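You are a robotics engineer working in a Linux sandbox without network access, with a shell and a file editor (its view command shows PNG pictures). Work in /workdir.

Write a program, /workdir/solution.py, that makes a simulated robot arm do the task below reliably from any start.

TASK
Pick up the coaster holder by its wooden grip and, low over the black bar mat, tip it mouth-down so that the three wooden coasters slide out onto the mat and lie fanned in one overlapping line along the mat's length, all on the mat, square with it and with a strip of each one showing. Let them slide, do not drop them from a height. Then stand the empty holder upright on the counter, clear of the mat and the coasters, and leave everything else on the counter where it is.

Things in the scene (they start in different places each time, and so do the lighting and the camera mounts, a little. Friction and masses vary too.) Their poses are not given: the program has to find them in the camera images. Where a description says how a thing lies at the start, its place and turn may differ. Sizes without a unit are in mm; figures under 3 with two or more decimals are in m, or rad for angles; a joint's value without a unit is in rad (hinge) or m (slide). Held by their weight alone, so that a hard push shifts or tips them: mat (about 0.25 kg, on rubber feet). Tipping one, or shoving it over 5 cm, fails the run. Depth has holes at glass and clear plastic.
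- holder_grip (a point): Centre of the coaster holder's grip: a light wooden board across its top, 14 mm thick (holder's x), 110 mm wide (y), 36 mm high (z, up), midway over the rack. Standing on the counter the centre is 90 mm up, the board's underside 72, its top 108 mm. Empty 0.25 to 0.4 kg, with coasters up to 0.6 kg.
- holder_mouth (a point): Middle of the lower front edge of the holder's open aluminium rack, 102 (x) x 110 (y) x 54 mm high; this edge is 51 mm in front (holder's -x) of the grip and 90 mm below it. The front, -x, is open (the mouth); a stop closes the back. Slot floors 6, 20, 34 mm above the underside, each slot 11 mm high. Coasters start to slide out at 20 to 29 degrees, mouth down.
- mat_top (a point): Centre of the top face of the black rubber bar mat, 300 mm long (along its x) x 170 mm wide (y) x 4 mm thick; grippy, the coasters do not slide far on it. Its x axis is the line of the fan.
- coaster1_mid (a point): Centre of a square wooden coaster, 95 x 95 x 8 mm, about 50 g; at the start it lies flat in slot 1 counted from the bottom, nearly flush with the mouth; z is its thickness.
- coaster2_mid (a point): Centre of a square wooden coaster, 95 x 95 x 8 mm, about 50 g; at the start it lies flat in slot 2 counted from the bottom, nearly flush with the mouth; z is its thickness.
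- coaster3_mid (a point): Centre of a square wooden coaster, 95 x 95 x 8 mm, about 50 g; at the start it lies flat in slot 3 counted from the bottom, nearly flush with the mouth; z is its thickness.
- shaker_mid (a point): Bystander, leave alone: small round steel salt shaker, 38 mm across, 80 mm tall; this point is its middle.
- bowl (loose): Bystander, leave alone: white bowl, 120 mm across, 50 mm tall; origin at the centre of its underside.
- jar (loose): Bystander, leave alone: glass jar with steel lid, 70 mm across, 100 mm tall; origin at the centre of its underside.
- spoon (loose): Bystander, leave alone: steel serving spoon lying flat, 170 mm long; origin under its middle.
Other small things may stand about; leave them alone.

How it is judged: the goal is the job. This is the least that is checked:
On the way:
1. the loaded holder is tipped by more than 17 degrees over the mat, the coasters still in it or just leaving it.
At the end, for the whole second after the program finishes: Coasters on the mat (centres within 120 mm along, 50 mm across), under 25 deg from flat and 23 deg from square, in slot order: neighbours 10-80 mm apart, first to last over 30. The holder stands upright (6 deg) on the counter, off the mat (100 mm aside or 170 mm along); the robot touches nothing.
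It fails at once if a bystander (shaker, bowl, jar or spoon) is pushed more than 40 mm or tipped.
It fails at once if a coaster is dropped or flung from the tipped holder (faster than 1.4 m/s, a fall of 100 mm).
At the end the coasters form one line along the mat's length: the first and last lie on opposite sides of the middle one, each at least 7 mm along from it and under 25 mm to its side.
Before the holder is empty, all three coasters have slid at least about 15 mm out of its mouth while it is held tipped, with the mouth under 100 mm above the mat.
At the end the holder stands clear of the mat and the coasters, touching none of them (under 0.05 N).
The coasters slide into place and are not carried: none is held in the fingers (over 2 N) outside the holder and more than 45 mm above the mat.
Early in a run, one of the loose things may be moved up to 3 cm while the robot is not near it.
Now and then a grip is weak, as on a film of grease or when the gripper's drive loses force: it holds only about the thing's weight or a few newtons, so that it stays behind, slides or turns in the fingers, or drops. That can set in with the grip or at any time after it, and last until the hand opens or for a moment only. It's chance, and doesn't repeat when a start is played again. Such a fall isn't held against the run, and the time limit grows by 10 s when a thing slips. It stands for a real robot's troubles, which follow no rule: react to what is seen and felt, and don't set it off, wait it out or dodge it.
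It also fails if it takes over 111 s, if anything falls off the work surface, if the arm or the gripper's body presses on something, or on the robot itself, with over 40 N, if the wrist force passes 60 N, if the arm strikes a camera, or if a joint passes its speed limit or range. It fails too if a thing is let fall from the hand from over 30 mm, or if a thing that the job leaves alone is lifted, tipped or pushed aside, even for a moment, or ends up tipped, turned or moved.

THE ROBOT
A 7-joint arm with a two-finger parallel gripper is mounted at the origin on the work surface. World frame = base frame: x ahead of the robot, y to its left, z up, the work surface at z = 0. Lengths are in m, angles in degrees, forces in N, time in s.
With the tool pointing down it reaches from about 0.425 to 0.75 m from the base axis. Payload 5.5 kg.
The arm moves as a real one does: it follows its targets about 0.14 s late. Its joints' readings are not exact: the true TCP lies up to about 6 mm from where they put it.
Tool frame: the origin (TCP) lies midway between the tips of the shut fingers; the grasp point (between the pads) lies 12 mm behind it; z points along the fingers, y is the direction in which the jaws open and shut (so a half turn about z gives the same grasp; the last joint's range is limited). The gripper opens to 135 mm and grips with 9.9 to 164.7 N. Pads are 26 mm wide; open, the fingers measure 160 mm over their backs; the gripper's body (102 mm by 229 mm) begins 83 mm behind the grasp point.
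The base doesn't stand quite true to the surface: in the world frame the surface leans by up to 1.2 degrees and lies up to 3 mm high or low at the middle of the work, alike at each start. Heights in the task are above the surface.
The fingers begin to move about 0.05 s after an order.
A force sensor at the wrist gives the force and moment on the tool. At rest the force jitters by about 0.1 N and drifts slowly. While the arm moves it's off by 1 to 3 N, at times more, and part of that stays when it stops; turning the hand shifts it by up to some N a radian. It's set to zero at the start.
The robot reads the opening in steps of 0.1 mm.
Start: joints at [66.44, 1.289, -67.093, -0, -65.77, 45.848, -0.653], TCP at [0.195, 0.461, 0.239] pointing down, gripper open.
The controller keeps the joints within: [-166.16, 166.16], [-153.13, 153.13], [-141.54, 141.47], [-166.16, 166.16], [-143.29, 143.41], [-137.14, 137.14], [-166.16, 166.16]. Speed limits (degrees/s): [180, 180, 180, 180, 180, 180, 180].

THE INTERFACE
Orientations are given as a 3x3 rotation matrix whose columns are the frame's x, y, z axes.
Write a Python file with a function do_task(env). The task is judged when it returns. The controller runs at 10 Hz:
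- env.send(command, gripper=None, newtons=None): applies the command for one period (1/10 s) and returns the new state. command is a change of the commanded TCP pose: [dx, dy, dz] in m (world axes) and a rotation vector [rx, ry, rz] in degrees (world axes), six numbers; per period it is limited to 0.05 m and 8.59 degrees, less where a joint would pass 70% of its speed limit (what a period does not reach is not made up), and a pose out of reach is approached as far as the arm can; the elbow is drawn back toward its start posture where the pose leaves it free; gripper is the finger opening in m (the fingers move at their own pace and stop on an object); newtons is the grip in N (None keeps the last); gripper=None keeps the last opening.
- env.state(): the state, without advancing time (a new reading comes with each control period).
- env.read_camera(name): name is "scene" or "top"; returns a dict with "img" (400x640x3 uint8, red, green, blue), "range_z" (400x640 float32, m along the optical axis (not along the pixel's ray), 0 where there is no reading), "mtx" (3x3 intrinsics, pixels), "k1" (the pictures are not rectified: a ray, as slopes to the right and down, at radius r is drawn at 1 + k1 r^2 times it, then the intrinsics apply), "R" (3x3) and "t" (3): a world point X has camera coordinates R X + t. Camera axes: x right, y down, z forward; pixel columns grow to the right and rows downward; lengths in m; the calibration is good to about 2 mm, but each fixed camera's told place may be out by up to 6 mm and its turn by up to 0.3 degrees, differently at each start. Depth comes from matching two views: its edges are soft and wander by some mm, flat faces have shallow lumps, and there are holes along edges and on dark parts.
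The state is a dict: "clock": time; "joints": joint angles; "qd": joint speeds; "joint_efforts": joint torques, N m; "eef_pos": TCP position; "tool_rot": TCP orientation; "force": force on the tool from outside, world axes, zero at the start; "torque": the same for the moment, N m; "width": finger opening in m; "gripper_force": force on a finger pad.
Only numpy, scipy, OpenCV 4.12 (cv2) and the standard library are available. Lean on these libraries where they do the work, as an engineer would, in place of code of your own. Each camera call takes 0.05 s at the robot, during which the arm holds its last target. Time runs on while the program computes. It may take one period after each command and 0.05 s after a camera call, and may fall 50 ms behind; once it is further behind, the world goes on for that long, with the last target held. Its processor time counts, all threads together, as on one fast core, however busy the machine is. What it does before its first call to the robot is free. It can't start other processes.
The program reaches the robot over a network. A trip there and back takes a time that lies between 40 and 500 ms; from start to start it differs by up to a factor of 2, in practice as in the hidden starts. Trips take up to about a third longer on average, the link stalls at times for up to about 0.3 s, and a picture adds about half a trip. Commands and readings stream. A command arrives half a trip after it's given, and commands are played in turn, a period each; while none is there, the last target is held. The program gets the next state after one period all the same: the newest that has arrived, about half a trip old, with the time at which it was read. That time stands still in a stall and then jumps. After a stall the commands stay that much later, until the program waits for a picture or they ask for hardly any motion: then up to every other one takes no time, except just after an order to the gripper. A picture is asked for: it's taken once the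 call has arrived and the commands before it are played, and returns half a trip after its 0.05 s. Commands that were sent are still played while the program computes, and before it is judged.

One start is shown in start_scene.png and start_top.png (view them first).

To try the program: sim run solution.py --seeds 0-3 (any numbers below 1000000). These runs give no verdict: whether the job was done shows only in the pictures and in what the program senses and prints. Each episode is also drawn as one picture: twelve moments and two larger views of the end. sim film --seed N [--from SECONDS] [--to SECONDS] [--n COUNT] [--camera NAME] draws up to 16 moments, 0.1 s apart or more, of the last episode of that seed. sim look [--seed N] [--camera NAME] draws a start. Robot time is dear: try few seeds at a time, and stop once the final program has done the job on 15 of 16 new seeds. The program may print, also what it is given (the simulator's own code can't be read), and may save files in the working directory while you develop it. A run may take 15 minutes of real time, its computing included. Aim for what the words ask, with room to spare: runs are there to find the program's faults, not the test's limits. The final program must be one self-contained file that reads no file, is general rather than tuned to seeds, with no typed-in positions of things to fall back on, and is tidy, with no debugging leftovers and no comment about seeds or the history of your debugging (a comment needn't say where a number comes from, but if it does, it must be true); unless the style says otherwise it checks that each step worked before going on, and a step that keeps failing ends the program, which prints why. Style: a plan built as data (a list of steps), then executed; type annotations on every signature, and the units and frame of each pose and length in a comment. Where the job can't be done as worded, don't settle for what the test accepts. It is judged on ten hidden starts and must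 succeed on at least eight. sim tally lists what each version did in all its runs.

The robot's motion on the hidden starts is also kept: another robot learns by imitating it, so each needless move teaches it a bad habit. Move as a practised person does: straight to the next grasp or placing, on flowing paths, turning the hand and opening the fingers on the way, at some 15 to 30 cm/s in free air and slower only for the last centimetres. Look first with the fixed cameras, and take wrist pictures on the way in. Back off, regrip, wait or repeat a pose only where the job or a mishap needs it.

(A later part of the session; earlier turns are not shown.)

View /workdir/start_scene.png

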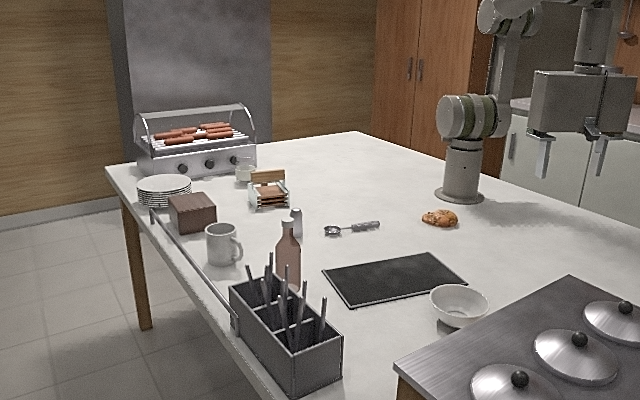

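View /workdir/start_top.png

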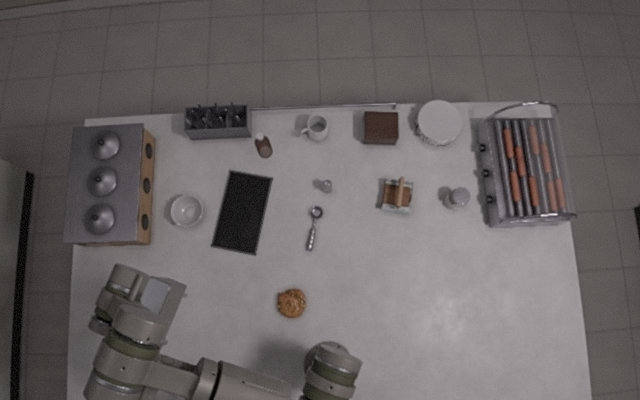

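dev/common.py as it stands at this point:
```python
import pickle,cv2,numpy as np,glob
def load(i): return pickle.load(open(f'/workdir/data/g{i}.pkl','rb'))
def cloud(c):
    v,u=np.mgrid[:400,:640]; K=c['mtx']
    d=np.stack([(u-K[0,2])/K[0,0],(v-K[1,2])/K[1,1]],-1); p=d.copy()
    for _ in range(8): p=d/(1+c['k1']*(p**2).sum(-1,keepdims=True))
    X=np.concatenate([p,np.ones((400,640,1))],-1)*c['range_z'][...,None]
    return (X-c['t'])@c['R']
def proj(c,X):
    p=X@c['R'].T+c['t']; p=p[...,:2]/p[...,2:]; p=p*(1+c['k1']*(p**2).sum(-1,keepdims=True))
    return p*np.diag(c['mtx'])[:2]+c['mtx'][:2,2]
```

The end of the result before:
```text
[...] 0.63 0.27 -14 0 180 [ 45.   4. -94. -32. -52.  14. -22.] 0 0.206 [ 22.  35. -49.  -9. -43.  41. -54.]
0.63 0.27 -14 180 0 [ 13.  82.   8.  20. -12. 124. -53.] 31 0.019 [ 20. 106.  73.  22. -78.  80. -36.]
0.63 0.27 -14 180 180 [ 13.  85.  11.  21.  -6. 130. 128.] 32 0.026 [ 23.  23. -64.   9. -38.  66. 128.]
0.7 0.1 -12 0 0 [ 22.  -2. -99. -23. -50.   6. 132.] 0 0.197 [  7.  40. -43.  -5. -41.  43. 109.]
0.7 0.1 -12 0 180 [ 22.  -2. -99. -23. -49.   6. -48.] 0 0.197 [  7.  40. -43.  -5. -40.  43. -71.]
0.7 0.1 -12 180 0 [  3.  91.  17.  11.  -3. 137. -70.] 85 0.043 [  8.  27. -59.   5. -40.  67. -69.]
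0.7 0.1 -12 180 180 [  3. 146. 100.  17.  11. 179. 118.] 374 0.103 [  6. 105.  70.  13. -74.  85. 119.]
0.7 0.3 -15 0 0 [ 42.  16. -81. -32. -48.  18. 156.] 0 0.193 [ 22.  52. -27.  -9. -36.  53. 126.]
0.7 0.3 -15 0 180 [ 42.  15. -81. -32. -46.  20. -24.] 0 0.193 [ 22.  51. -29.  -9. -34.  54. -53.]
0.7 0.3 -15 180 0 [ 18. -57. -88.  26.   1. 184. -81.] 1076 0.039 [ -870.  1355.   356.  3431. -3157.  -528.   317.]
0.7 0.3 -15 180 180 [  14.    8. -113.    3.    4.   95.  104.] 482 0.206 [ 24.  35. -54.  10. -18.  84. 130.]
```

```bash
cd /workdir; cat > solution.py <<'E'
"""Fan three coasters out of their holder onto the bar mat, then stand the holder back.

Units: metres, radians, seconds and newtons, unless a name or comment says otherwise.
Frames:
  world    the robot's base frame.
  counter  the world frame levelled on the measured counter top: z is the height above it.
           Everything is seen and planned in this frame.
  holder   origin under the middle of the rack; the mouth faces -x, the grip runs along y.
  hand     origin at the TCP; x is the jaws' direction, z points from the fingertips to the wrist.
A pose is [x, y, z, yaw, pitch, roll] in the counter frame (m, rad; turns about z, y', x'').
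A hand's yaw is not wrapped: with the hand upright, joint 7 = azimuth + 90 deg - yaw.
"""
from __future__ import annotations

from collections import Counter
from dataclasses import dataclass
from functools import lru_cache
from typing import Any, Callable

import cv2
import numpy as np
from scipy import ndimage
from scipy.spatial import ConvexHull
from scipy.spatial.transform import Rotation

cv2.setNumThreads(1)
Array = np.ndarray
DEG = np.pi / 180

# The things (m).
BOARD_THICKNESS = 0.014
BOARD_TOP = 0.108                           # holder frame z
MOUTH = np.array([-0.051, 0.0, 0.0])        # holder frame: lower front edge of the rack
FIRST_FLOOR = 0.006                         # holder frame z of the lowest slot's floor
RACK_RADIUS = 0.075                         # half the rack's diagonal
COASTER = 0.095                             # side of a coaster
MAT_SIZE = np.array([0.300, 0.170])         # along, across
MAT_DARK_SIZE = np.array([0.293, 0.164])    # the part inside its paler rim
MAT_TOP = 0.004                             # counter frame z

# The robot.
PERIOD = 0.1                                                    # s
TOOL_IN_HAND = np.array([[0, 1, 0], [1, 0, 0], [0, 0, -1.0]])   # tool axes in the hand frame
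BODY_BOX = np.array([[-0.115, -0.051, 0.095], [0.115, 0.051, 0.25]])    # hand frame, m
RACK_BOX = np.array([[-0.051, -0.055, -0.076], [0.051, 0.055, 0.03]])   # hand frame, m
JOINT_AXES = np.array([[0, 0, 1], [0, 1, 0], [0, -1, 0], [0, 0, 1],
                       [0, -1, 0], [0, 1, 0], [0, 0, 1.0]])
# From each joint to the next (the last: to the TCP), m in that joint's frame; fitted to readings.
LINKS = np.array([[0, 0.0212, 0.2785], [0, 0, 0.3138], [0, 0, 0], [0, -0.0155, 0.4247],
                  [0, 0, 0.1367], [0, 0, 0], [0, 0, 0.415]])
# Joint ranges used in planning (rad): inside the limits, with the elbow neither straight nor shut.
JOINT_LOW = np.array([-155, -45, -128, -155, -130, -125, -158]) * DEG
JOINT_HIGH = np.array([155, 90, -18, 155, 130, 125, 158]) * DEG
INNER_REACH = 0.44                          # m from the base axis; travel keeps outside it

# The motion.
GRASP_HEIGHT = 0.076        # m, holder frame z of the TCP: the pads cover the middle of the board
HOVER_HEIGHT = 0.150        # m, holder frame z of the TCP for the last look before grasping
CHECK_HEIGHT = 0.035        # m, counter frame z of the rack for the last look before tipping
OPENING = 0.060             # m between the fingers around the board
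GRIP = 20.0                 # N: firm, yet the board slides in the pads before the wrist is overloaded
FREE_SPEED, NEAR_SPEED, FINE_SPEED = 0.27, 0.14, 0.04       # m/s
TURN_RATE, TIP_RATE = 75 * DEG, 36 * DEG                    # rad/s
BLEND_TIME = 0.5            # s over which a path's corners are rounded
CLEAR_ABOVE, CLEAR_ASIDE = 0.030, 0.045     # m kept from other things while travelling
BUMP_FORCE, TOUCH_FORCE = 25.0, 5.0         # N at the wrist

# The pour. Tipped, the coasters slide until their front edges stand on the mat, one slot pitch
# over sin(tilt) apart. The rack is then drawn off them, and flattened to let the last one down.
POUR_TILT = 34 * DEG
MOUTH_GAP = 0.009           # m from the mouth's lower edge to the mat while tipping
SLIDE_TIME = 0.5            # s for the coasters to come to rest
# (distance of the lowest slot's lip from its coaster's front edge in m, tilt in rad)
DRAW_OFF = ((0.055, POUR_TILT), (0.072, 26 * DEG), (0.084, 15 * DEG), (0.096, 11 * DEG),
            (0.115, 10 * DEG))

MAX_FAILURES = 3            # of one step


class Mishap(Exception):
    """A step did not work; the plan may recover from it."""


class Hopeless(Exception):
    """The job cannot be finished."""


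# ---------------------------------------------------------------------------- geometry

def rotation(pose: Array) -> Array:
    """Axes (3x3, counter frame) of a pose, or of each of a stack of poses."""
    return Rotation.from_euler("ZYX", pose[..., 3:]).as_matrix()


def upright(xy: Array, z: float, yaw: float) -> Array:
    """A level pose; xy and z in m, yaw in rad, counter frame."""
    return np.array([xy[0], xy[1], z, yaw, 0.0, 0.0])


def raised(pose: Array, dz: float) -> Array:
    """The pose moved up by dz (m)."""
    return pose + np.array([0, 0, dz, 0, 0, 0])


def heading(yaw: float) -> Array:
    """Unit vector (x, y) at the angle yaw (rad)."""
    return np.array([np.cos(yaw), np.sin(yaw)])


def nearest_angle(angle: float, near: float, period: float = 2 * np.pi) -> float:
    """The angle plus whole periods that lies closest to `near` (all rad)."""
    return angle + period * round((near - angle) / period)


def make_pose(position: Array, axes: Array, yaw_near: float) -> Array:
    """Pose from a position (m) and axes, counter frame, its yaw unwrapped toward yaw_near (rad)."""
    yaw, pitch, roll = Rotation.from_matrix(axes).as_euler("ZYX")
    return np.array([*position, nearest_angle(yaw, yaw_near), pitch, roll])


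@dataclass(frozen=True)
class Plane:
    """The counter frame in the world frame."""
    origin: Array   # m
    axes: Array     # 3x3

    @staticmethod
    def of(fit: Array) -> Plane:
        """From the counter top z = fit . (x, y, 1), world frame, m."""
        normal = np.array([-fit[0], -fit[1], 1.0])
        lean = Rotation.align_vectors([normal / np.linalg.norm(normal)], [[0, 0, 1]])[0]
        return Plane(np.array([0, 0, fit[2]]), lean.as_matrix())

    def tool(self, hand: Array) -> tuple[Array, Array]:
        """TCP position (m) and tool axes in the world frame for a hand pose."""
        return self.origin + self.axes @ hand[:3], self.axes @ rotation(hand) @ TOOL_IN_HAND


@dataclass(frozen=True)
class Hold:
    """The holder frame in the hand frame."""
    origin: Array   # m
    axes: Array     # 3x3

    @staticmethod
    def nominal(hand_yaw: float, holder_yaw: float) -> Hold:
        """The hold made by grasping the standing holder at these yaws (rad, counter frame)."""
        side = np.sign(np.cos(hand_yaw - holder_yaw))
        return Hold(np.array([0, 0, -GRASP_HEIGHT]), np.diag([side, side, 1.0]))

    def holder(self, hand: Array) -> Array:
        """Holder pose for a hand pose."""
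        axes = rotation(hand)
        return make_pose(hand[:3] + axes @ self.origin, axes @ self.axes, 0.0)

    def hand(self, holder: Array, yaw_near: float) -> Array:
        """Hand pose for a holder pose, its yaw unwrapped toward yaw_near (rad)."""
        axes = rotation(holder) @ self.axes.T
        return make_pose(holder[:3] - axes @ self.origin, axes, yaw_near)


# ---------------------------------------------------------------------------- seeing

@lru_cache(maxsize=None)
def pixel_rays(shape: tuple[int, int], fx: float, fy: float, cx: float, cy: float,
               k1: float) -> Array:
    """Each pixel's ray (camera frame, z = 1), with the lens distortion taken out."""
    rows, columns = np.indices(shape, dtype=np.float32)
    x, y = (columns - cx) / fx, (rows - cy) / fy
    gain = np.ones_like(x)
    for _ in range(6):
        gain = 1 + k1 * (x * x + y * y) / gain ** 2
    return np.dstack([x / gain, y / gain, np.ones_like(x)])


def fit_counter(points: Array) -> Array:
    """Coefficients of the counter top z = fit . (x, y, 1) from points (m, world frame)."""
    x, y, z = points.T
    points = points[(x > 0.2) & (x < 0.85) & (abs(y) < 0.5) & (abs(z) < 0.035)].astype(float)
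    if len(points) < 200:
        raise Mishap("the counter is not in view")
    terms = np.column_stack([points[:, :2], np.ones(len(points))])
    keep = np.ones(len(points), bool)
    for tolerance in (0.012, 0.008, 0.006, 0.006):  # m
        fit = np.linalg.lstsq(terms[keep], points[keep, 2], rcond=None)[0]
        keep = abs(terms @ fit - points[:, 2]) < tolerance
    return fit


class View:
    """One picture, levelled on the counter as its own camera sees it."""

    def __init__(self, shot: dict[str, Any], counter_fit: Array | None = None) -> None:
        self.image, self.depth = shot["img"], shot["range_z"]
        self.focal, self.centre = np.diag(shot["mtx"])[:2], shot["mtx"][:2, 2]  # pixels
        self.k1 = float(shot["k1"])
        self.valid = self.depth > 0
        self.rays = pixel_rays(self.depth.shape, *self.focal.tolist(), *self.centre.tolist(), self.k1)
        local = self.rays * self.depth[..., None]
        if counter_fit is None:
            counter_fit = fit_counter((local[::4, ::4][self.valid[::4, ::4]] - shot["t"]) @ shot["R"])
        self.counter_fit = counter_fit
        plane = Plane.of(counter_fit)
        self.R, self.t = shot["R"] @ plane.axes, shot["t"] + shot["R"] @ plane.origin
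        self.eye = -self.R.T @ self.t                                           # m, counter frame
        self.points = local @ self.R.astype(np.float32) + self.eye.astype(np.float32)  # the same
        red, green, blue = cv2.split(self.image.astype(np.float32))
        self.brightness = red + green + blue + 30
        warmth = (red - blue) / self.brightness
        bare = (self.valid & (abs(self.points[..., 2]) < 0.008))[::4, ::4]
        self.warmth = warmth - np.median(warmth[::4, ::4][bare])    # about 0 on grey, 0.15 on wood
        self.counter_brightness = float(np.median(self.brightness[::4, ::4][bare]))

    def project(self, points: Array) -> Array:
        """Pixel (column, row) of points (m, counter frame)."""
        local = points @ self.R.T + self.t
        slope = local[..., :2] / local[..., 2:]
        return slope * (1 + self.k1 * (slope ** 2).sum(-1, keepdims=True)) * self.focal + self.centre

    def sample(self, channel: Array, xy: Array, z: float) -> Array:
        """A channel's values at a 2-D array of places xy at the height z (m, counter frame)."""
        points = np.dstack([xy, np.full(xy.shape[:2], z)])
        return cv2.remap(channel, self.project(points).astype(np.float32), None, cv2.INTER_LINEAR,
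                         borderMode=cv2.BORDER_REPLICATE)


def grid(xs: Array, ys: Array) -> Array:
    """All pairs (x, y), as an array of shape (len(xs), len(ys), 2)."""
    return np.stack(np.meshgrid(xs, ys, indexing="ij"), -1)


def find_mat(view: View) -> Array:
    """Rough pose of the mat's top: the dark patch of its size in a view from above."""
    cell = 0.004  # m
    places = grid(np.arange(0.15, 0.95, cell), np.arange(-0.55, 0.55, cell))
    shade = view.sample(view.brightness, places, MAT_TOP)
    dark = (shade < 0.6 * np.median(shade)).astype(np.uint8)
    dark = cv2.morphologyEx(dark, cv2.MORPH_OPEN, np.ones((5, 5)))
    best, least = None, 0.06  # m of size error
    for outline in cv2.findContours(dark, cv2.RETR_EXTERNAL, cv2.CHAIN_APPROX_SIMPLE)[0]:
        corners = cv2.boxPoints(cv2.minAreaRect(outline))[:, ::-1] * cell + places[0, 0]
        sides = sorted(np.diff(corners[:3], axis=0), key=np.linalg.norm, reverse=True)
        error = abs(np.linalg.norm(sides, axis=1) - MAT_DARK_SIZE).sum()
        if error < least:
            yaw = nearest_angle(np.arctan2(sides[0][1], sides[0][0]), 0.0, np.pi)
            best, least = upright(corners.mean(0), MAT_TOP, yaw), error
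    if best is None:
        raise Mishap("the mat is not in view")
    return best


def fit_mat(view: View, guess: Array) -> Array | None:
    """Pose of the mat's top within 4 cm of a guess, by the contrast across its outline."""
    run = np.linspace(-0.9, 0.9, 10)
    edge = np.array([p for s in (-1, 1) for r in run for p in ((s, r), (r, s))])
    outward = np.where(abs(edge) == 1, edge, 0)
    darkness = np.clip((0.8 - view.brightness / view.counter_brightness) / 0.4, 0, 1)
    pose = guess.copy()
    for step, turn in ((0.010, 3 * DEG), (0.0035, 1.2 * DEG), (0.0012, 0.4 * DEG)):  # m, rad
        shifts = grid(*[np.arange(-4, 5) * step] * 2).reshape(-1, 1, 2)
        margin = outward * max(step, 0.003)
        outlines = np.vstack([edge * MAT_DARK_SIZE / 2 - margin, edge * MAT_DARK_SIZE / 2 + margin])
        yaws = pose[3] + np.arange(-2, 3) * turn
        scores = []
        for yaw in yaws:
            axes = np.array([heading(yaw), heading(yaw + np.pi / 2)])
            inside, outside = np.hsplit(
                view.sample(darkness, pose[:2] + shifts + outlines @ axes, MAT_TOP), 2)
            scores.append((inside - outside).mean(1))
        i, j = np.unravel_index(np.argmax(scores), np.shape(scores))
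        pose = upright(pose[:2] + shifts[j, 0], MAT_TOP, yaws[i])
        if step > 0.005 and np.max(scores) < 0.35:
            return None
    return pose


def find_holder(view: View) -> Array:
    """Rough pose of the standing holder, mouth either way: a strip of wood at the grip's height."""
    x, y, z = np.moveaxis(view.points, -1, 0)
    wood = (view.valid & (x > 0.25) & (x < 0.85) & (abs(y) < 0.55)
            & (z > 0.080) & (z < 0.130) & (view.warmth > 0.05))
    count, blobs = cv2.connectedComponents(cv2.dilate(wood.astype(np.uint8), np.ones((3, 3))))
    points, blobs = view.points[wood][:, :2].astype(float), blobs[wood]
    best, least = None, 0.065  # m of size error
    for blob in range(1, count):
        strip = points[blobs == blob]
        if len(strip) < 25:
            continue
        spread, axes = np.linalg.eigh(np.cov(strip.T))
        thickness, width = np.sqrt(12 * spread)
        error = abs(width - 0.105) + 2 * abs(thickness - BOARD_THICKNESS)
        if error < least:
            best, least = upright(strip.mean(0), 0.0, np.arctan2(axes[1, 0], axes[0, 0])), error
    if best is None:
        raise Mishap("no upright holder is in view")
    return best


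class Sketch:
    """The holder as flat-coloured boxes, drawn as one camera sees them, in a window of its picture."""

    FINE = 3    # subpixels per pixel

    def __init__(self, view: View, pose: Array, loaded: bool, corner: Array, size: Array) -> None:
        self.view, self.corner, self.size = view, corner, size    # window: pixels (column, row)
        eye = (view.eye - pose[:3]) @ rotation(pose) * 1000         # mm, holder frame
        quads, normals, patches, hues = [], [], ["background"], ["grey"]
        for part, low, high in self.boxes(eye, loaded):
            for axis in range(3):
                if low[axis] <= eye[axis] <= high[axis]:
                    continue
                level = high[axis] if eye[axis] > high[axis] else low[axis]
                a, b = (axis + 1) % 3, (axis + 2) % 3
                quad = np.full((4, 3), float(level))
                quad[:, a] = low[a], high[a], high[a], low[a]
                quad[:, b] = low[b], low[b], high[b], high[b]
                patch = f"{part} {axis} {abs(level) if part == 'wall' else ''}"
                if part == "gap" or (part == "coaster" and axis == 2 and level < 40):
                    patch = "gap"
                mirrors_wood = part == "stop" and axis == 0 and eye[0] < 0
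                quads.append(quad / 1000)
                normals.append(axis)
                patches.append(patch)
                hues.append(patch if mirrors_wood or part in ("gap", "coaster", "board") else "grey")
        self.quads, self.normals = np.array(quads), np.array(normals)   # m, holder frame; axis index
        self.patches = np.array(patches)
        # For each channel (warmth, brightness), the colour class of the background and of each face.
        self.classes = [np.unique(names, return_inverse=True)[1] for names in (hues, patches)]

    @staticmethod
    def boxes(eye: Array, loaded: bool) -> list[tuple[str, tuple, tuple]]:
        """(part, low corner, high corner) in mm, holder frame, far to near from the eye (same)."""
        walls = [("wall", (-51, 52, 0), (51, 55, 54)), ("wall", (-51, -55, 0), (51, -52, 54))]
        near = [wall for wall in walls if eye[1] * np.sign(wall[1][1]) > 52]
        far = [wall for wall in walls if wall not in near]
        inner = [("plate", (-51, -52, 0), (51, 52, 4))]
        for floor in (6, 20, 34, 48):
            filled = loaded and floor < 48
            inner += [("gap", (-46, -37, floor - 3), (42, 37, floor))] * filled
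            inner += [("rail", (-51, 37, floor - 3), (51, 52, floor)),
                      ("rail", (-51, -52, floor - 3), (51, -37, floor))]
            inner += [("coaster", (-50, -48, floor), (45, 48, floor + 8))] * filled
        stop = [("stop", (47, -12, 4), (51, 12, 50))]
        top = [("post", (-7, 52, 54), (7, 55, 72)), ("post", (-7, -55, 54), (7, -52, 72)),
               ("board", (-7, -55, 72), (7, 55, 108))]
        bar = [("bar", (47, -52, 50), (51, 52, 54))]
        return far + (inner + stop if eye[0] > 47 else stop + inner) + bar + near + top

    def faces(self, pose: Array) -> Array:
        """For each subpixel the number of the face seen there, from 1; 0 is the background."""
        pixels = self.view.project(self.quads @ rotation(pose).T + pose[:3])
        corners = np.round(((pixels - self.corner + 0.5) * self.FINE - 0.5) * 16).astype(np.int32)
        canvas = np.zeros(self.size[::-1] * self.FINE, np.uint8)
        for number, quad in enumerate(corners, 1):
            cv2.fillConvexPoly(canvas, quad, number, cv2.LINE_8, 4)
        return canvas

    def draw(self, faces: Array, colours: Array) -> Array:
        """The window's pixels, blurred like the camera's, given one row of colours for each face."""
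        image = cv2.resize(colours.take(faces, axis=0), self.size.tolist(), interpolation=cv2.INTER_AREA)
        return cv2.GaussianBlur(image, (3, 3), 0.6)


def window(view: View, pose: Array, margin: float) -> tuple[Array, Array]:
    """Corner and size (pixels: column, row) of the picture's part within margin (m) of the holder."""
    box = np.array([[x, y, z] for x in (-0.051, 0.051) for y in (-0.055, 0.055) for z in (0, BOARD_TOP)])
    pixels = view.project(box @ rotation(pose).T + pose[:3])
    pad = margin * view.focal / (view.R @ pose[:3] + view.t)[2]
    low, high = (pixels.min(0) - pad).astype(int), (pixels.max(0) + pad).astype(int)
    if (low < 0).any() or (high > view.depth.shape[::-1]).any():
        raise Mishap("the holder is at the edge of the picture")
    return low, high - low


def crop(channel: Array, corner: Array, size: Array) -> Array:
    """A window (pixels: column, row) of a channel."""
    return channel[corner[1]:corner[1] + size[1], corner[0]:corner[0] + size[0]]


def spot_holder(view: View, guess: Array, loaded: bool) -> Array:
    """The guessed pose moved, at its height, to where the holder's wood shows within 5 cm."""
    corner, size = window(view, guess, 0.01)
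    sketch = Sketch(view, guess, loaded, corner, size)
    wood = [name.startswith(("board", "coaster", "gap")) for name in sketch.patches]
    pattern = sketch.draw(sketch.faces(guess), np.array(wood, np.float32))
    wide_corner, wide_size = window(view, guess, 0.06)
    seen = np.clip(crop(view.warmth, wide_corner, wide_size), 0, 0.1)
    _, match, _, place = cv2.minMaxLoc(cv2.matchTemplate(seen, pattern, cv2.TM_CCOEFF_NORMED))
    if match < 0.4:
        raise Mishap("the holder is not where it was expected")
    middle = guess[:3] + [0, 0, 0.06]
    jacobian = (view.project(middle + 0.001 * np.eye(3)[:2]) - view.project(middle)).T / 0.001
    return guess + np.pad(np.linalg.solve(jacobian, wide_corner + place - corner), (0, 4))


def match_holder(view: View, pose: Array, loaded: bool, free: list[int], frame: tuple[Array, Array],
                 rounds: int) -> tuple[Array, float, Sketch]:
    """Fit the pose's free entries, and the sketch's colours, to the window `frame` of the picture.

    Returns the pose, the robust misfit and the sketch.
    """
    sketch = Sketch(view, pose, loaded, *frame)
    target = np.column_stack([crop(view.warmth, *frame).ravel() / 0.03,
                              np.log(crop(view.brightness, *frame)).ravel() / 0.2])
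    depth = crop(view.depth, *frame)
    hidden = (depth > 0) & (depth < (view.R @ pose[:3] + view.t)[2] - 0.13)
    weight = seen = ~ndimage.binary_dilation(hidden).ravel()
    steps = np.diag([0.002, 0.002, 0.002, 0.04, 0.04, 0.04])[free]   # m, rad
    members = [np.eye(c.max() + 1, dtype=np.float32)[c] for c in sketch.classes]
    for done in range(rounds + 1):
        faces, colours = sketch.faces(pose), []
        for member, values in zip(members, target.T):
            cover = sketch.draw(faces, member).reshape(len(values), -1)
            weighted = cover.T * weight
            colours.append(member @ np.linalg.solve(weighted @ cover + 0.3 * np.eye(len(weighted)),
                                                    weighted @ values + 0.3 * values.mean()))
        colours = np.column_stack(colours).astype(np.float32)
        drawn = sketch.draw(faces, colours).reshape(-1, 2)
        error = target - drawn
        squares = (error ** 2).sum(1)
        weight = seen / (1 + squares)
        if done == rounds:
            break
        slopes = np.array([(sketch.draw(sketch.faces(pose + step), colours)
                            - sketch.draw(sketch.faces(pose - step), colours)).ravel() / 2
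                           for step in steps])
        weighted = slopes * np.repeat(weight, 2)
        move = np.linalg.solve(weighted @ slopes.T + np.eye(len(free)), weighted @ error.ravel())
        pose = pose + np.clip(1.8 * move, -3, 3) @ steps
    return pose, float(np.log1p(squares) @ seen), sketch


def range_holder(view: View, pose: Array, sketch: Sketch) -> Array:
    """The pose slid along the line of sight until its broad faces lie at the measured depth."""
    frame = sketch.corner, sketch.size
    faces = sketch.faces(pose)
    flat = ndimage.minimum_filter(faces, 9) == ndimage.maximum_filter(faces, 9)
    faces, flat = faces[1::3, 1::3], flat[1::3, 1::3]
    use = flat & (faces > 0) & crop(view.valid, *frame)
    if use.sum() < 30:
        raise Mishap("the holder has no depth in the picture")
    index, rows = faces[use] - 1, np.arange(use.sum())
    normal, axes = sketch.normals[index], rotation(pose)
    rays = crop(view.rays, *frame)[use] @ view.R @ axes
    eye = (view.eye - pose[:3]) @ axes
    expected = (sketch.quads[index, 0, normal] - eye[normal]) / rays[rows, normal]
    stretch = np.median(crop(view.depth, *frame)[use] / expected) - 1
    return pose + np.pad(stretch * (pose[:3] + [0, 0, 0.05] - view.eye), (0, 3))


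@dataclass(frozen=True)
class Sighting:
    """The holder in one picture."""
    pose: Array     # with the mouth on the side that was guessed
    height: float   # m, counter frame z of its underside, going by the depth
    ranged: Array   # the pose at that height
    votes: float    # for the mouth being on the guessed side (+) or on the other (-)


def turned_round(holder: Array) -> Array:
    """The holder pose with mouth and back exchanged."""
    return holder * [1, 1, 1, 1, -1, -1] + [0, 0, 0, np.pi, 0, 0]


def sight_holder(view: View, guess: Array, loaded: bool, in_hand: bool = False) -> Sighting:
    """Find the holder near a guessed pose, and weigh which way its mouth faces."""
    free = [0, 1, 3, 5] if in_hand else [0, 1, 3]
    pose = spot_holder(view, guess, loaded)
    frame = window(view, pose, 0.014)
    pose, misfit, sketch = match_holder(view, pose, loaded, free, frame, 4)
    other, other_misfit, other_sketch = match_holder(view, turned_round(pose), loaded, free, frame, 2)
    if other_misfit < misfit:
        pose, ranged = turned_round(other), turned_round(range_holder(view, other, other_sketch))
    else:
        ranged = range_holder(view, pose, sketch)
    return Sighting(pose, ranged[2], ranged, other_misfit - misfit)


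def find_obstacles(view: View, holder: Array) -> Array:
    """Top points (m, counter frame) of all that stands on the counter but the holder, 1 cm apart."""
    height = cv2.medianBlur(np.where(view.valid, view.points[..., 2], 0).astype(np.float32), 3)
    arm = cv2.dilate((height > 0.26).astype(np.uint8), np.ones((11, 11))) > 0
    points = view.points[view.valid & ~arm & (height > 0.011) & (abs(view.points[..., 2] - height) < 0.02)]
    points = points[(points[:, 0] > 0.15) & (abs(points[:, 1]) < 0.7)
                    & (np.linalg.norm(points[:, :2] - holder[:2], axis=1) > RACK_RADIUS + 0.012)]
    points = points[np.argsort(-points[:, 2])]
    cells = np.round(points[:, :2] / 0.01) @ [1000, 1]
    return points[np.unique(cells, return_index=True)[1]].astype(float)


def measure_fan(view: View, mat: Array) -> tuple[Array, Array] | None:
    """Middle and size (m, along and across the mat, from its centre) of the wood lying on the mat."""
    cell = 0.002  # m
    places = grid(np.arange(-0.17, 0.17, cell), np.arange(-0.105, 0.105, cell))
    xy = mat[:2] + places @ rotation(mat)[:2, :2].T
    warmth = view.sample(view.warmth, xy, 0.02)
    wood = cv2.morphologyEx((warmth > 0.07).astype(np.uint8), cv2.MORPH_OPEN, np.ones((7, 7)))
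    blobs, count = ndimage.label(wood)
    if count == 0:
        return None
    patch = places[blobs == 1 + np.argmax(np.bincount(blobs.ravel())[1:])]
    if len(patch) * cell ** 2 < 0.5 * COASTER ** 2:
        return None
    return (patch.max(0) + patch.min(0)) / 2, np.ptp(patch, axis=0)


# ---------------------------------------------------------------------------- planning

@dataclass(frozen=True)
class Leg:
    """A straight piece of a path."""
    hand: Array                     # hand pose at its end
    speed: float = FREE_SPEED       # m/s
    rate: float = TURN_RATE         # rad/s
    at_least: float = 0.0           # s


def timed_path(start: Array, legs: list[Leg]) -> Array:
    """Hand poses, one a period, along the legs from the start pose, with the corners rounded."""
    poses, times = [start], [0.0]
    for leg in legs:
        change = leg.hand - poses[-1]
        times.append(times[-1] + max(np.linalg.norm(change[:3]) / leg.speed,
                                     np.linalg.norm(change[3:]) / leg.rate, leg.at_least, 1e-3))
        poses.append(leg.hand)
    ticks = np.arange(1, np.ceil((times[-1] + BLEND_TIME) / PERIOD) + 1) * PERIOD
    lags = np.linspace(0, BLEND_TIME, 21)
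    weights = np.sin(np.linspace(0.3, np.pi - 0.3, len(lags)))
    return np.column_stack([np.interp(ticks[:, None] - lags, times, values) @ weights / weights.sum()
                            for values in np.transpose(poses)])


def travel(start: Array, goal: Array, obstacles: Array, hang: float, floor: float) -> list[Leg]:
    """Legs between two hand poses, arching no higher than the things on the way demand.

    hang: how far (m) the load hangs below the TCP. floor: the least height of the TCP (m, counter
    frame) before it moves sideways.
    """
    share = np.linspace(0, 1, 25)
    poses = start + share[:, None] * (goal - start)
    radius = np.linalg.norm(poses[:, :2], axis=1)
    inner = min(INNER_REACH, radius[0], radius[-1])
    bow = max(0.0, inner - radius.min()) * np.sin(np.pi * share) * 1.1
    poses[:, :2] *= (1 + bow / radius)[:, None]
    gap = np.linalg.norm(poses[:, None, :2] - obstacles[:, :2], axis=2)
    tops = obstacles[:, 2] + CLEAR_ABOVE
    under_load = np.where(gap < RACK_RADIUS + CLEAR_ASIDE, tops + hang, 0).max(1, initial=0)
    under_body = np.where(gap < 0.125 + CLEAR_ASIDE, tops - BODY_BOX[0, 2], 0).max(1, initial=0)
    height = np.max([under_load, under_body, poses[:, 2]], axis=0)
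    height[0] = max(height[0], floor)
    outline = np.vstack([np.column_stack([share, height]), [[0, -1], [1, -1]]])
    arch = np.sort(ConvexHull(outline).vertices)[:-2]
    poses[:, 2] = np.interp(share, share[arch], height[arch])
    return [Leg(poses[0], NEAR_SPEED), *map(Leg, poses[1:]), Leg(goal, NEAR_SPEED)]


def tipped(mouth_xy: Array, mouth_z: float, yaw: float, tilt: float) -> Array:
    """Holder pose with its mouth's edge here (m, counter frame), tipped mouth-down by tilt (rad)."""
    pose = np.array([*mouth_xy, mouth_z, yaw, -tilt, 0.0])
    pose[:3] -= rotation(pose) @ MOUTH
    return pose


def pour_legs(mouth_xy: Array, yaw: float, hold: Hold, hand_yaw: float) -> list[Leg]:
    """Legs that tip the holder with its mouth here (m) at this yaw (rad), then draw it off the fan."""
    def leg(xy: Array, z: float, tilt: float, speed: float, at_least: float = 0.0) -> Leg:
        return Leg(hold.hand(tipped(xy, z, yaw, tilt), hand_yaw), speed, TIP_RATE, at_least)

    back, low = heading(yaw), MAT_TOP + MOUTH_GAP
    legs = [leg(mouth_xy, low, tilt, NEAR_SPEED) for tilt in np.linspace(14 * DEG, POUR_TILT, 3)]
    legs.append(leg(mouth_xy, low, POUR_TILT, NEAR_SPEED, SLIDE_TIME))
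    front = mouth_xy - back * (MOUTH_GAP / np.tan(POUR_TILT) + FIRST_FLOOR / np.sin(POUR_TILT))
    for out, tilt in DRAW_OFF:
        xy = front + back * (out * np.cos(tilt) + FIRST_FLOOR * np.sin(tilt))
        legs.append(leg(xy, MAT_TOP + out * np.sin(tilt) - FIRST_FLOOR * np.cos(tilt), tilt, 0.07))
    return legs


def clearance(hands: Array, obstacles: Array) -> float:
    """Least distance (m) from the gripper's body and the held rack to the obstacles."""
    near = obstacles[np.linalg.norm(obstacles[:, :2] - hands[0, :2], axis=1) < 0.35]
    columns = np.vstack([near * [1, 1, part] for part in (1.0, 0.6, 0.25)])
    local = (columns - hands[:, None, :3]) @ rotation(hands)
    return min(np.linalg.norm(local - np.clip(local, *box), axis=2).min(initial=1.0)
               for box in (BODY_BOX, RACK_BOX))


def arm_pose(joints: Array) -> tuple[Array, Array, Array]:
    """TCP position (m), tool axes and Jacobian in the world frame for joint angles (rad)."""
    position, axes, origins, pivots = np.zeros(3), np.eye(3), [], []
    turns = Rotation.from_rotvec(JOINT_AXES * joints[:, None]).as_matrix()
    for turn, axis, link in zip(turns, JOINT_AXES, LINKS):
        origins.append(position)
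        pivots.append(axes @ axis)
        axes = axes @ turn
        position = position + axes @ link
    return position, axes, np.hstack([np.cross(pivots, position - origins), pivots]).T


def reachable(hands: Array, plane: Plane, rest: Array) -> bool:
    """Whether the arm can pass through these hand poses, starting from its rest posture (rad)."""
    joints = rest.copy()
    joints[0] = np.arctan2(hands[0, 1], hands[0, 0])
    joints[6] = joints[0] + np.pi / 2 - hands[0, 3]
    for hand in hands:
        goal, goal_axes = plane.tool(hand)
        for _ in range(8):
            position, axes, jacobian = arm_pose(joints)
            error = np.append(goal - position, Rotation.from_matrix(goal_axes @ axes.T).as_rotvec())
            if np.linalg.norm(error) < 0.004:
                break
            joints += jacobian.T @ np.linalg.solve(jacobian @ jacobian.T + 1e-4 * np.eye(6), error)
        else:
            return False
        if (joints < JOINT_LOW).any() or (joints > JOINT_HIGH).any():
            return False
    return True


@dataclass(frozen=True)
class Pour:
    """Where and which way round to tip the holder."""
    shift: float        # m along the mat's x from its centre to the mouth
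    turn: float         # rad from the mat's yaw to the holder's: 0 or pi
    hand_yaw: float     # rad, counter frame
    cost: float         # rad of turning, plus penalties

    def place(self, mat: Array) -> tuple[Array, float]:
        """The mouth's place (m) and the holder's yaw (rad), counter frame, for a mat pose."""
        return mat[:2] + self.shift * heading(mat[3]), mat[3] + self.turn


def choose_pour(hand_yaw: float, hold: Hold, mat: Array, obstacles: Array, plane: Plane,
                rest: Array) -> Pour | None:
    """The pour that is in reach and clear of things, nearest the mat's middle, with least turning."""
    options = []
    for end_yaw in (mat[3], mat[3] + np.pi):
        turn = 0.0 if np.cos(end_yaw - mat[3]) * hold.axes[0, 0] > 0 else np.pi
        for shift in (0.0, -0.022, 0.022, -0.045, 0.045):  # m
            options.append(Pour(shift, turn, end_yaw, abs(end_yaw - hand_yaw) + 25 * abs(shift)))
    best = None
    for option in sorted(options, key=lambda pour: pour.cost):
        if best is not None and best.cost <= option.cost:
            break
        hands = np.array([leg.hand for leg in pour_legs(*option.place(mat), hold, option.hand_yaw)])
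        room = clearance(hands, obstacles)
        cost = option.cost + 100 * max(0.0, CLEAR_ASIDE - room)
        if room > 0.008 and (best is None or cost < best.cost) and reachable(hands, plane, rest):
            best = Pour(option.shift, option.turn, option.hand_yaw, cost)
    return best


# ---------------------------------------------------------------------------- moving

class Arm:
    """Streams hand poses to the robot and watches the grip and the wrist force meanwhile."""

    def __init__(self, env: Any, plane: Plane) -> None:
        self.env, self.plane = env, plane
        self.state = env.state()
        self.rest = self.state["joints"] * DEG      # rad
        self.hand = self.measured()                 # the pose last commanded
        self.holding = False

    def measured(self) -> Array:
        """The hand pose last read."""
        joints = self.state["joints"] * DEG
        return make_pose((self.state["eef_pos"] - self.plane.origin) @ self.plane.axes,
                         self.plane.axes.T @ self.state["tool_rot"] @ TOOL_IN_HAND.T,
                         joints[0] + np.pi / 2 - joints[6])

    def send(self, hand: Array, opening: float | None = None) -> None:
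        """Command a hand pose, and a finger opening (m), for one period."""
        (position, axes), (goal, goal_axes) = self.plane.tool(self.hand), self.plane.tool(hand)
        turn = Rotation.from_matrix(goal_axes @ axes.T).as_rotvec(degrees=True)
        self.state = self.env.send([*(goal - position), *turn], opening,
                                   None if opening is None else GRIP)
        self.hand = hand

    def has_board(self) -> bool:
        """Whether the fingers stand a board's thickness apart."""
        return -0.004 < self.state["width"] - BOARD_THICKNESS < 0.012

    def follow(self, legs: list[Leg], opening: float | None = None,
               until: Callable[[], bool] | None = None) -> None:
        """Move along the legs, setting the opening (m) on the way; stop early once until() holds."""
        for hand in timed_path(self.hand, legs):
            self.send(hand, opening)
            opening = None
            if until is not None and until():
                return
            if self.holding and not self.has_board():
                raise Mishap("the holder slipped out of the fingers")
            if np.linalg.norm(self.state["force"]) > BUMP_FORCE:
                raise Mishap("the hand met something")

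    def wait(self, done: Callable[[], bool], timeout: float = 2.0) -> bool:
        """Hold still until done() holds, or for the timeout (s); return whether it does."""
        for _ in range(round(timeout / PERIOD)):
            if done():
                return True
            self.send(self.hand)
        return done()


# ---------------------------------------------------------------------------- the job

class Job:
    """What is known of the scene, and the steps that the plan is made of."""

    arm: Arm
    holder: Array       # pose where it was last seen standing
    home: Array         # pose where it stood at first
    mat: Array          # pose of the mat's top
    obstacles: Array    # m, counter frame
    scene_bias: Array   # m: (x, y) as the scene camera sees it, less the estimate from both cameras
    votes: float        # for the mouth being on the side that `holder` and `hold` say
    hold: Hold
    grasp_yaw: float    # rad, of the hand
    pour: Pour

    def __init__(self, env: Any) -> None:
        self.env = env
        self.counter_fits: dict[str, Array] = {}
        self.loaded = True

    def look(self, camera: str) -> View:
        """Take a picture."""
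        view = View(self.env.read_camera(camera), self.counter_fits.get(camera))
        self.counter_fits[camera] = view.counter_fit
        return view

    def plan_pour(self, hand_yaw: float, hold: Hold) -> Pour | None:
        """The best pour for a hold, from this hand yaw (rad)."""
        return choose_pour(hand_yaw, hold, self.mat, self.obstacles, self.arm.plane, self.arm.rest)

    def survey(self) -> None:
        """Find the counter, the mat, the holder and everything else with both cameras."""
        top, scene = self.look("top"), self.look("scene")
        self.arm = Arm(self.env, Plane.of((top.counter_fit + scene.counter_fit) / 2))
        self.mat = fit_mat(top, find_mat(top))
        if self.mat is None:
            raise Mishap("the mat's outline is not clear")
        above = sight_holder(top, find_holder(top), True)
        aside = sight_holder(scene, above.pose, True)
        self.obstacles = find_obstacles(top, above.pose)
        self.scene_bias = (aside.pose[:2] - above.pose[:2]) / 2
        self.mat[:2] += self.scene_bias
        holder, votes = (above.pose + aside.pose) / 2, aside.votes + 0.5 * above.votes
        self.holder = self.home = holder if votes > 0 else turned_round(holder)
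        self.votes = abs(votes)

    def approach(self) -> None:
        """Fly to above the grip, with the hand turned the way that suits the pour."""
        arm, options = self.arm, []
        neutral = np.arctan2(self.holder[1], self.holder[0]) + np.pi / 2   # hand yaw at joint 7 = 0
        for yaw in nearest_angle(self.holder[3], neutral, np.pi) + np.array([0, -np.pi, np.pi]):
            if abs(yaw - neutral) < JOINT_HIGH[6] - 8 * DEG:
                pour = self.plan_pour(yaw, Hold.nominal(yaw, self.holder[3]))
                if pour is not None:
                    options.append((pour.cost + 0.5 * abs(yaw - arm.hand[3]), yaw))
        if not options:
            raise Hopeless("there is no room or reach to tip the holder over the mat")
        self.grasp_yaw = min(options)[1]
        hover = upright(self.holder, self.holder[2] + HOVER_HEIGHT, self.grasp_yaw)
        arm.follow(travel(arm.hand, hover, self.obstacles, 0.0, 0.0), OPENING)

    def aim(self) -> None:
        """Look again from close by, since the holder may have been moved."""
        bias = np.pad(self.scene_bias, (0, 4))
        seen = sight_holder(self.look("scene"), self.holder + bias, self.loaded)
        self.holder = seen.pose - bias
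        if self.loaded and seen.votes + self.votes < 0:
            self.holder = turned_round(self.holder)
        self.votes = abs(seen.votes + self.votes) / 2

    def grasp(self) -> None:
        """Come down astride the board and shut the fingers on it."""
        arm = self.arm
        yaw = nearest_angle(self.holder[3], self.grasp_yaw, np.pi)
        self.hold = Hold.nominal(yaw, self.holder[3])
        goal = self.hold.hand(self.holder, yaw)
        arm.follow([Leg(raised(goal, 0.05), NEAR_SPEED), Leg(goal, NEAR_SPEED)])
        arm.send(goal, 0.0)
        arm.wait(lambda: arm.state["width"] < BOARD_THICKNESS + 0.002 and arm.state["gripper_force"] > GRIP / 2)
        if not arm.has_board():
            raise Mishap("the fingers did not shut on the board")
        arm.holding = True

    def carry(self) -> None:
        """Lift the holder and bring it, turning, to just above the mat."""
        arm = self.arm
        pour = self.plan_pour(arm.hand[3], self.hold)
        if pour is None:
            raise Mishap("the holder cannot be tipped in this hold")
        self.pour = pour
        mouth, yaw = pour.place(self.mat)
        goal = self.hold.hand(tipped(mouth, CHECK_HEIGHT, yaw, 0.0), pour.hand_yaw)
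        arm.follow(travel(arm.hand, goal, self.obstacles, GRASP_HEIGHT, GRASP_HEIGHT + 0.05))

    def inspect(self) -> None:
        """See how the holder hangs in the fingers, and where the mat lies under it."""
        arm = self.arm
        view, bias = self.look("scene"), np.pad(self.scene_bias, (0, 4))
        expected = self.hold.holder(arm.hand)
        seen = sight_holder(view, expected + bias, True, in_hand=True)
        mat = fit_mat(view, self.mat + bias)
        print("inspect", (seen.ranged - expected - bias) * [1e3, 1e3, 1e3, 57, 57, 57], seen.votes, self.votes,
              None if mat is None else (mat - self.mat - bias) * [1e3, 1e3, 1e3, 57, 57, 57])
        if mat is not None:
            self.mat = mat + np.pad(expected[:2] - seen.ranged[:2], (0, 4))

    def tip(self) -> None:
        """Tip the coasters out and draw the rack off them."""
        self.arm.follow(pour_legs(*self.pour.place(self.mat), self.hold, self.pour.hand_yaw))
        self.loaded = False

    def set_down(self) -> None:
        """Stand the holder where it came from."""
        arm = self.arm
        yaw = nearest_angle(self.home[3], self.hold.holder(arm.hand)[3], np.pi)
        goal = self.hold.hand(upright(self.home, 0.0, yaw), arm.hand[3])
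        arm.follow(travel(arm.hand, raised(goal, 0.035), self.obstacles, GRASP_HEIGHT, GRASP_HEIGHT + 0.06)
                   + [Leg(raised(goal, 0.008), NEAR_SPEED), Leg(raised(goal, -0.002), FINE_SPEED)])
        arm.wait(lambda: False, 0.6)

    def release(self) -> None:
        """Open the fingers and rise clear of the board."""
        arm = self.arm
        arm.holding = False
        arm.send(arm.hand, OPENING)
        arm.wait(lambda: arm.state["width"] > 0.03)
        arm.follow([Leg(raised(arm.hand, 0.075), NEAR_SPEED)])

    def verify(self) -> None:
        """Check the fan."""
        print("fan", measure_fan(self.look("top"), self.mat))


def do_task(env: Any) -> None:
    job = Job(env)
    for step in (Job.survey, Job.approach, Job.aim, Job.grasp, Job.carry, Job.inspect, Job.tip, Job.set_down, Job.release, Job.verify):
        step(job)
        print(step.__name__, round(env.state()["clock"], 2))
E
cat > dev/t3.py <<'E'
import sys; sys.path.insert(0,'/workdir')
from common import load
from solution import *
import solution as S, time
np.set_printoptions(precision=1,suppress=True,linewidth=220)
class Env:
    def __init__(s,g): s.g=g
    def state(s): return s.g['s']
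    def read_camera(s,n): return s.g[n][0]
    def send(s,*a): return s.g['s']
U=np.array([1e3,1e3,1e3,57.3,57.3,57.3]); tiles=[]
for i in range(34):
    g=load(i); j=Job(Env(g)); t=time.time(); j.survey(); t1=time.time()
    j.arm.follow=lambda *a,**k:None; j.approach(); t2=time.time()
    p=j.plan_pour(j.grasp_yaw,Hold.nominal(j.grasp_yaw,j.holder[3]))
    top,sc=j.look('top'),j.look('scene'); a=sight_holder(top,j.holder,True); b=sight_holder(sc,j.holder+[.02,-.02,0,0,0,0],True,True)
    m=fit_mat(sc,j.mat+[.02,.02,0,0,0,0])
    room=clearance(np.array([l.hand for l in pour_legs(*p.place(j.mat),Hold.nominal(j.grasp_yaw,j.holder[3]),p.hand_yaw)]),j.obstacles)
    try: f=(find_holder(sc)-j.holder)*U; f[3]=(f[3]+90)%180-90
    except Mishap: f=np.zeros(4)
    print(i,'%.2f %.2f'%(t1-t,t2-t1),(j.holder*U)[[0,1,3]],'v %.0f %.0f'%(a.votes,b.votes),'z %.1f %.1f roll %.1f'%(a.height*1e3,b.height*1e3,b.pose[5]*57),'mat',(j.mat*U)[[0,1,3]],None if m is None else ((m-j.mat)*U)[[0,1,3]]-[*j.scene_bias*1e3,0],'pour',p.shift,round(p.turn),'turn %.0f room %.0f'%((p.hand_yaw-j.grasp_yaw)/DEG,room*1e3),f[[0,1,3]])
    im=top.image[...,::-1].copy()
    for P,(u,v) in zip(j.obstacles,top.project(j.obstacles).astype(int)): cv2.circle(im,(u,v),0,(0,int(min(255,P[2]*1500)),255),-1)
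    tiles.append(im[80:360,80:560])
cv2.imwrite('/workdir/pics/z1.png',np.vstack([np.hstack(tiles[k:k+4]) for k in (0,4,8,12)]))
E
OMP_NUM_THREADS=1 python3 dev/t3.py
```

View /workdir/pics/z1.png

```text
0 0.12 0.03 [ 577.1 -251.7 -138.5] v 40 342 z -0.2 -0.1 roll 0.0 mat [610.7 142.2 -16.4] [ 3.1 11.7  0.4] pour -0.045 3 turn -58 room 16 [-1.4 -4.5 -3.6]
1 0.13 0.04 [529.2 141.9 577.1] v -187 -681 z 0.1 -0.2 roll 0.5 mat [ 615.9 -135.9   15.7] [-4.3  5.2  0.2] pour -0.045 3 turn -21 room 68 [ 4.   0.1 -0.4]
2 0.11 0.04 [ 510.5 -268.2  896.2] v -112 -112 z 0.1 -1.3 roll -0.5 mat [476.9  81.5 -14. ] [-2.1  8.6  0. ] pour -0.022 3 turn -10 room 13 [-3.2  0.7 -1. ]
3 0.11 0.03 [501.1 117.4 546.6] v -109 -448 z -0.8 -0.3 roll 0.4 mat [ 546.7 -144.1    3.1] [ 5.3  5.6 -0.2] pour -0.045 3 turn -3 room 57 [ 5.9  9.1 -3.4]
4 0.09 0.05 [ 571.1 -223.6  502. ] v 10 -20 z -1.6 -0.1 roll 1.3 mat [689.2 123.3 -14.9] [-1.2 -3.1  0.8] pour 0.0 0 turn -157 room 62 [8.6 9.4 3.9]
5 0.13 0.08 [639.2 145.9 568.9] v -140 -811 z 0.7 0.4 roll 1.0 mat [ 575.1 -256.1   -7.9] [7.8 6.5 0.4] pour -0.045 0 turn 143 room 58 [4.9 2.4 0. ]
6 0.10 0.05 [ 603.7 -192.9  662.4] v -32 -161 z -0.3 -1.3 roll -0.2 mat [622.8 236.7  -4.1] [2.1 4.9 0. ] pour 0.0 0 turn 54 room 12 [8.5 2.7 2. ]
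7 0.09 0.04 [ 506.6 -257.1  -49.5] v 121 77 z 0.5 -2.3 roll 0.4 mat [572.4 153.7   9.9] [3.1 5.8 0. ] pour -0.045 3 turn -121 room 57 [10.6 11.3  0.7]
8 0.11 0.03 [575.2 188.3 521.8] v -75 146 z 1.0 1.5 roll 2.0 mat [464.8 -68.2  -9.4] [-4.2  5.  -0.8] pour 0.0 3 turn 9 room 10 [5.4 9.2 0.3]
9 0.11 0.05 [680.8 206.7 610.1] v -150 -832 z 0.1 -1.2 roll 0.1 mat [ 619.3 -142.2    9.5] [1.  7.1 1.4] pour -0.022 0 turn 119 room 12 [-1.4  2.9  0.7]
10 0.10 0.02 [ 602.1 -254.3  -58.7] v 86 190 z -2.1 -1.0 roll -0.2 mat [708.5  89.3 -12.5] [0.7 3.6 0.2] pour 0.0 0 turn 46 room 47 [4.5 8.  2. ]
11 0.13 0.02 [666.3 258.3 -48.1] v 40 144 z 0.3 -1.5 roll -0.7 mat [ 613.5 -207.5  -11.3] [ 5.   5.  -0.8] pour -0.045 0 turn 37 room 48 [ 8.3  8.5 -1. ]
12 0.14 0.09 [616.4 303.9 891.3] v -85 -487 z -3.5 -1.7 roll -0.0 mat [ 633.2 -284.8   -8.3] [ 2.1 -5.1  1.6] pour 0.0 0 turn -180 room 18 [ 1.7  4.  -0.2]
13 0.12 0.04 [ 470.7 -289.2  623.4] v -53 -317 z -0.9 -2.2 roll -0.4 mat [548.1 123.6 -15.9] [ 3.4  5.9 -0.4] pour 0.045 0 turn 81 room 42 [ 4.6 -1.2  2.6]
14 0.14 0.09 [565.1 199.3 584.9] v -65 -515 z -2.3 -0.6 roll 0.7 mat [ 631.6 -283.5   12.9] [ 4.2  2.9 -1.8] pour -0.022 0 turn 148 room 12 [ 6.   5.9 -0.5]
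Traceback (most recent call last):
  File "/workdir/dev/t3.py", line 14, in <module>
    j.arm.follow=lambda *a,**k:None; j.approach(); t2=time.time()
                                     ~~~~~~~~~~^^
  File "/workdir/solution.py", line 763, in approach
    raise Hopeless("there is no room or reach to tip the holder over the mat")
solution.Hopeless: there is no room or reach to tip the holder over the mat
```

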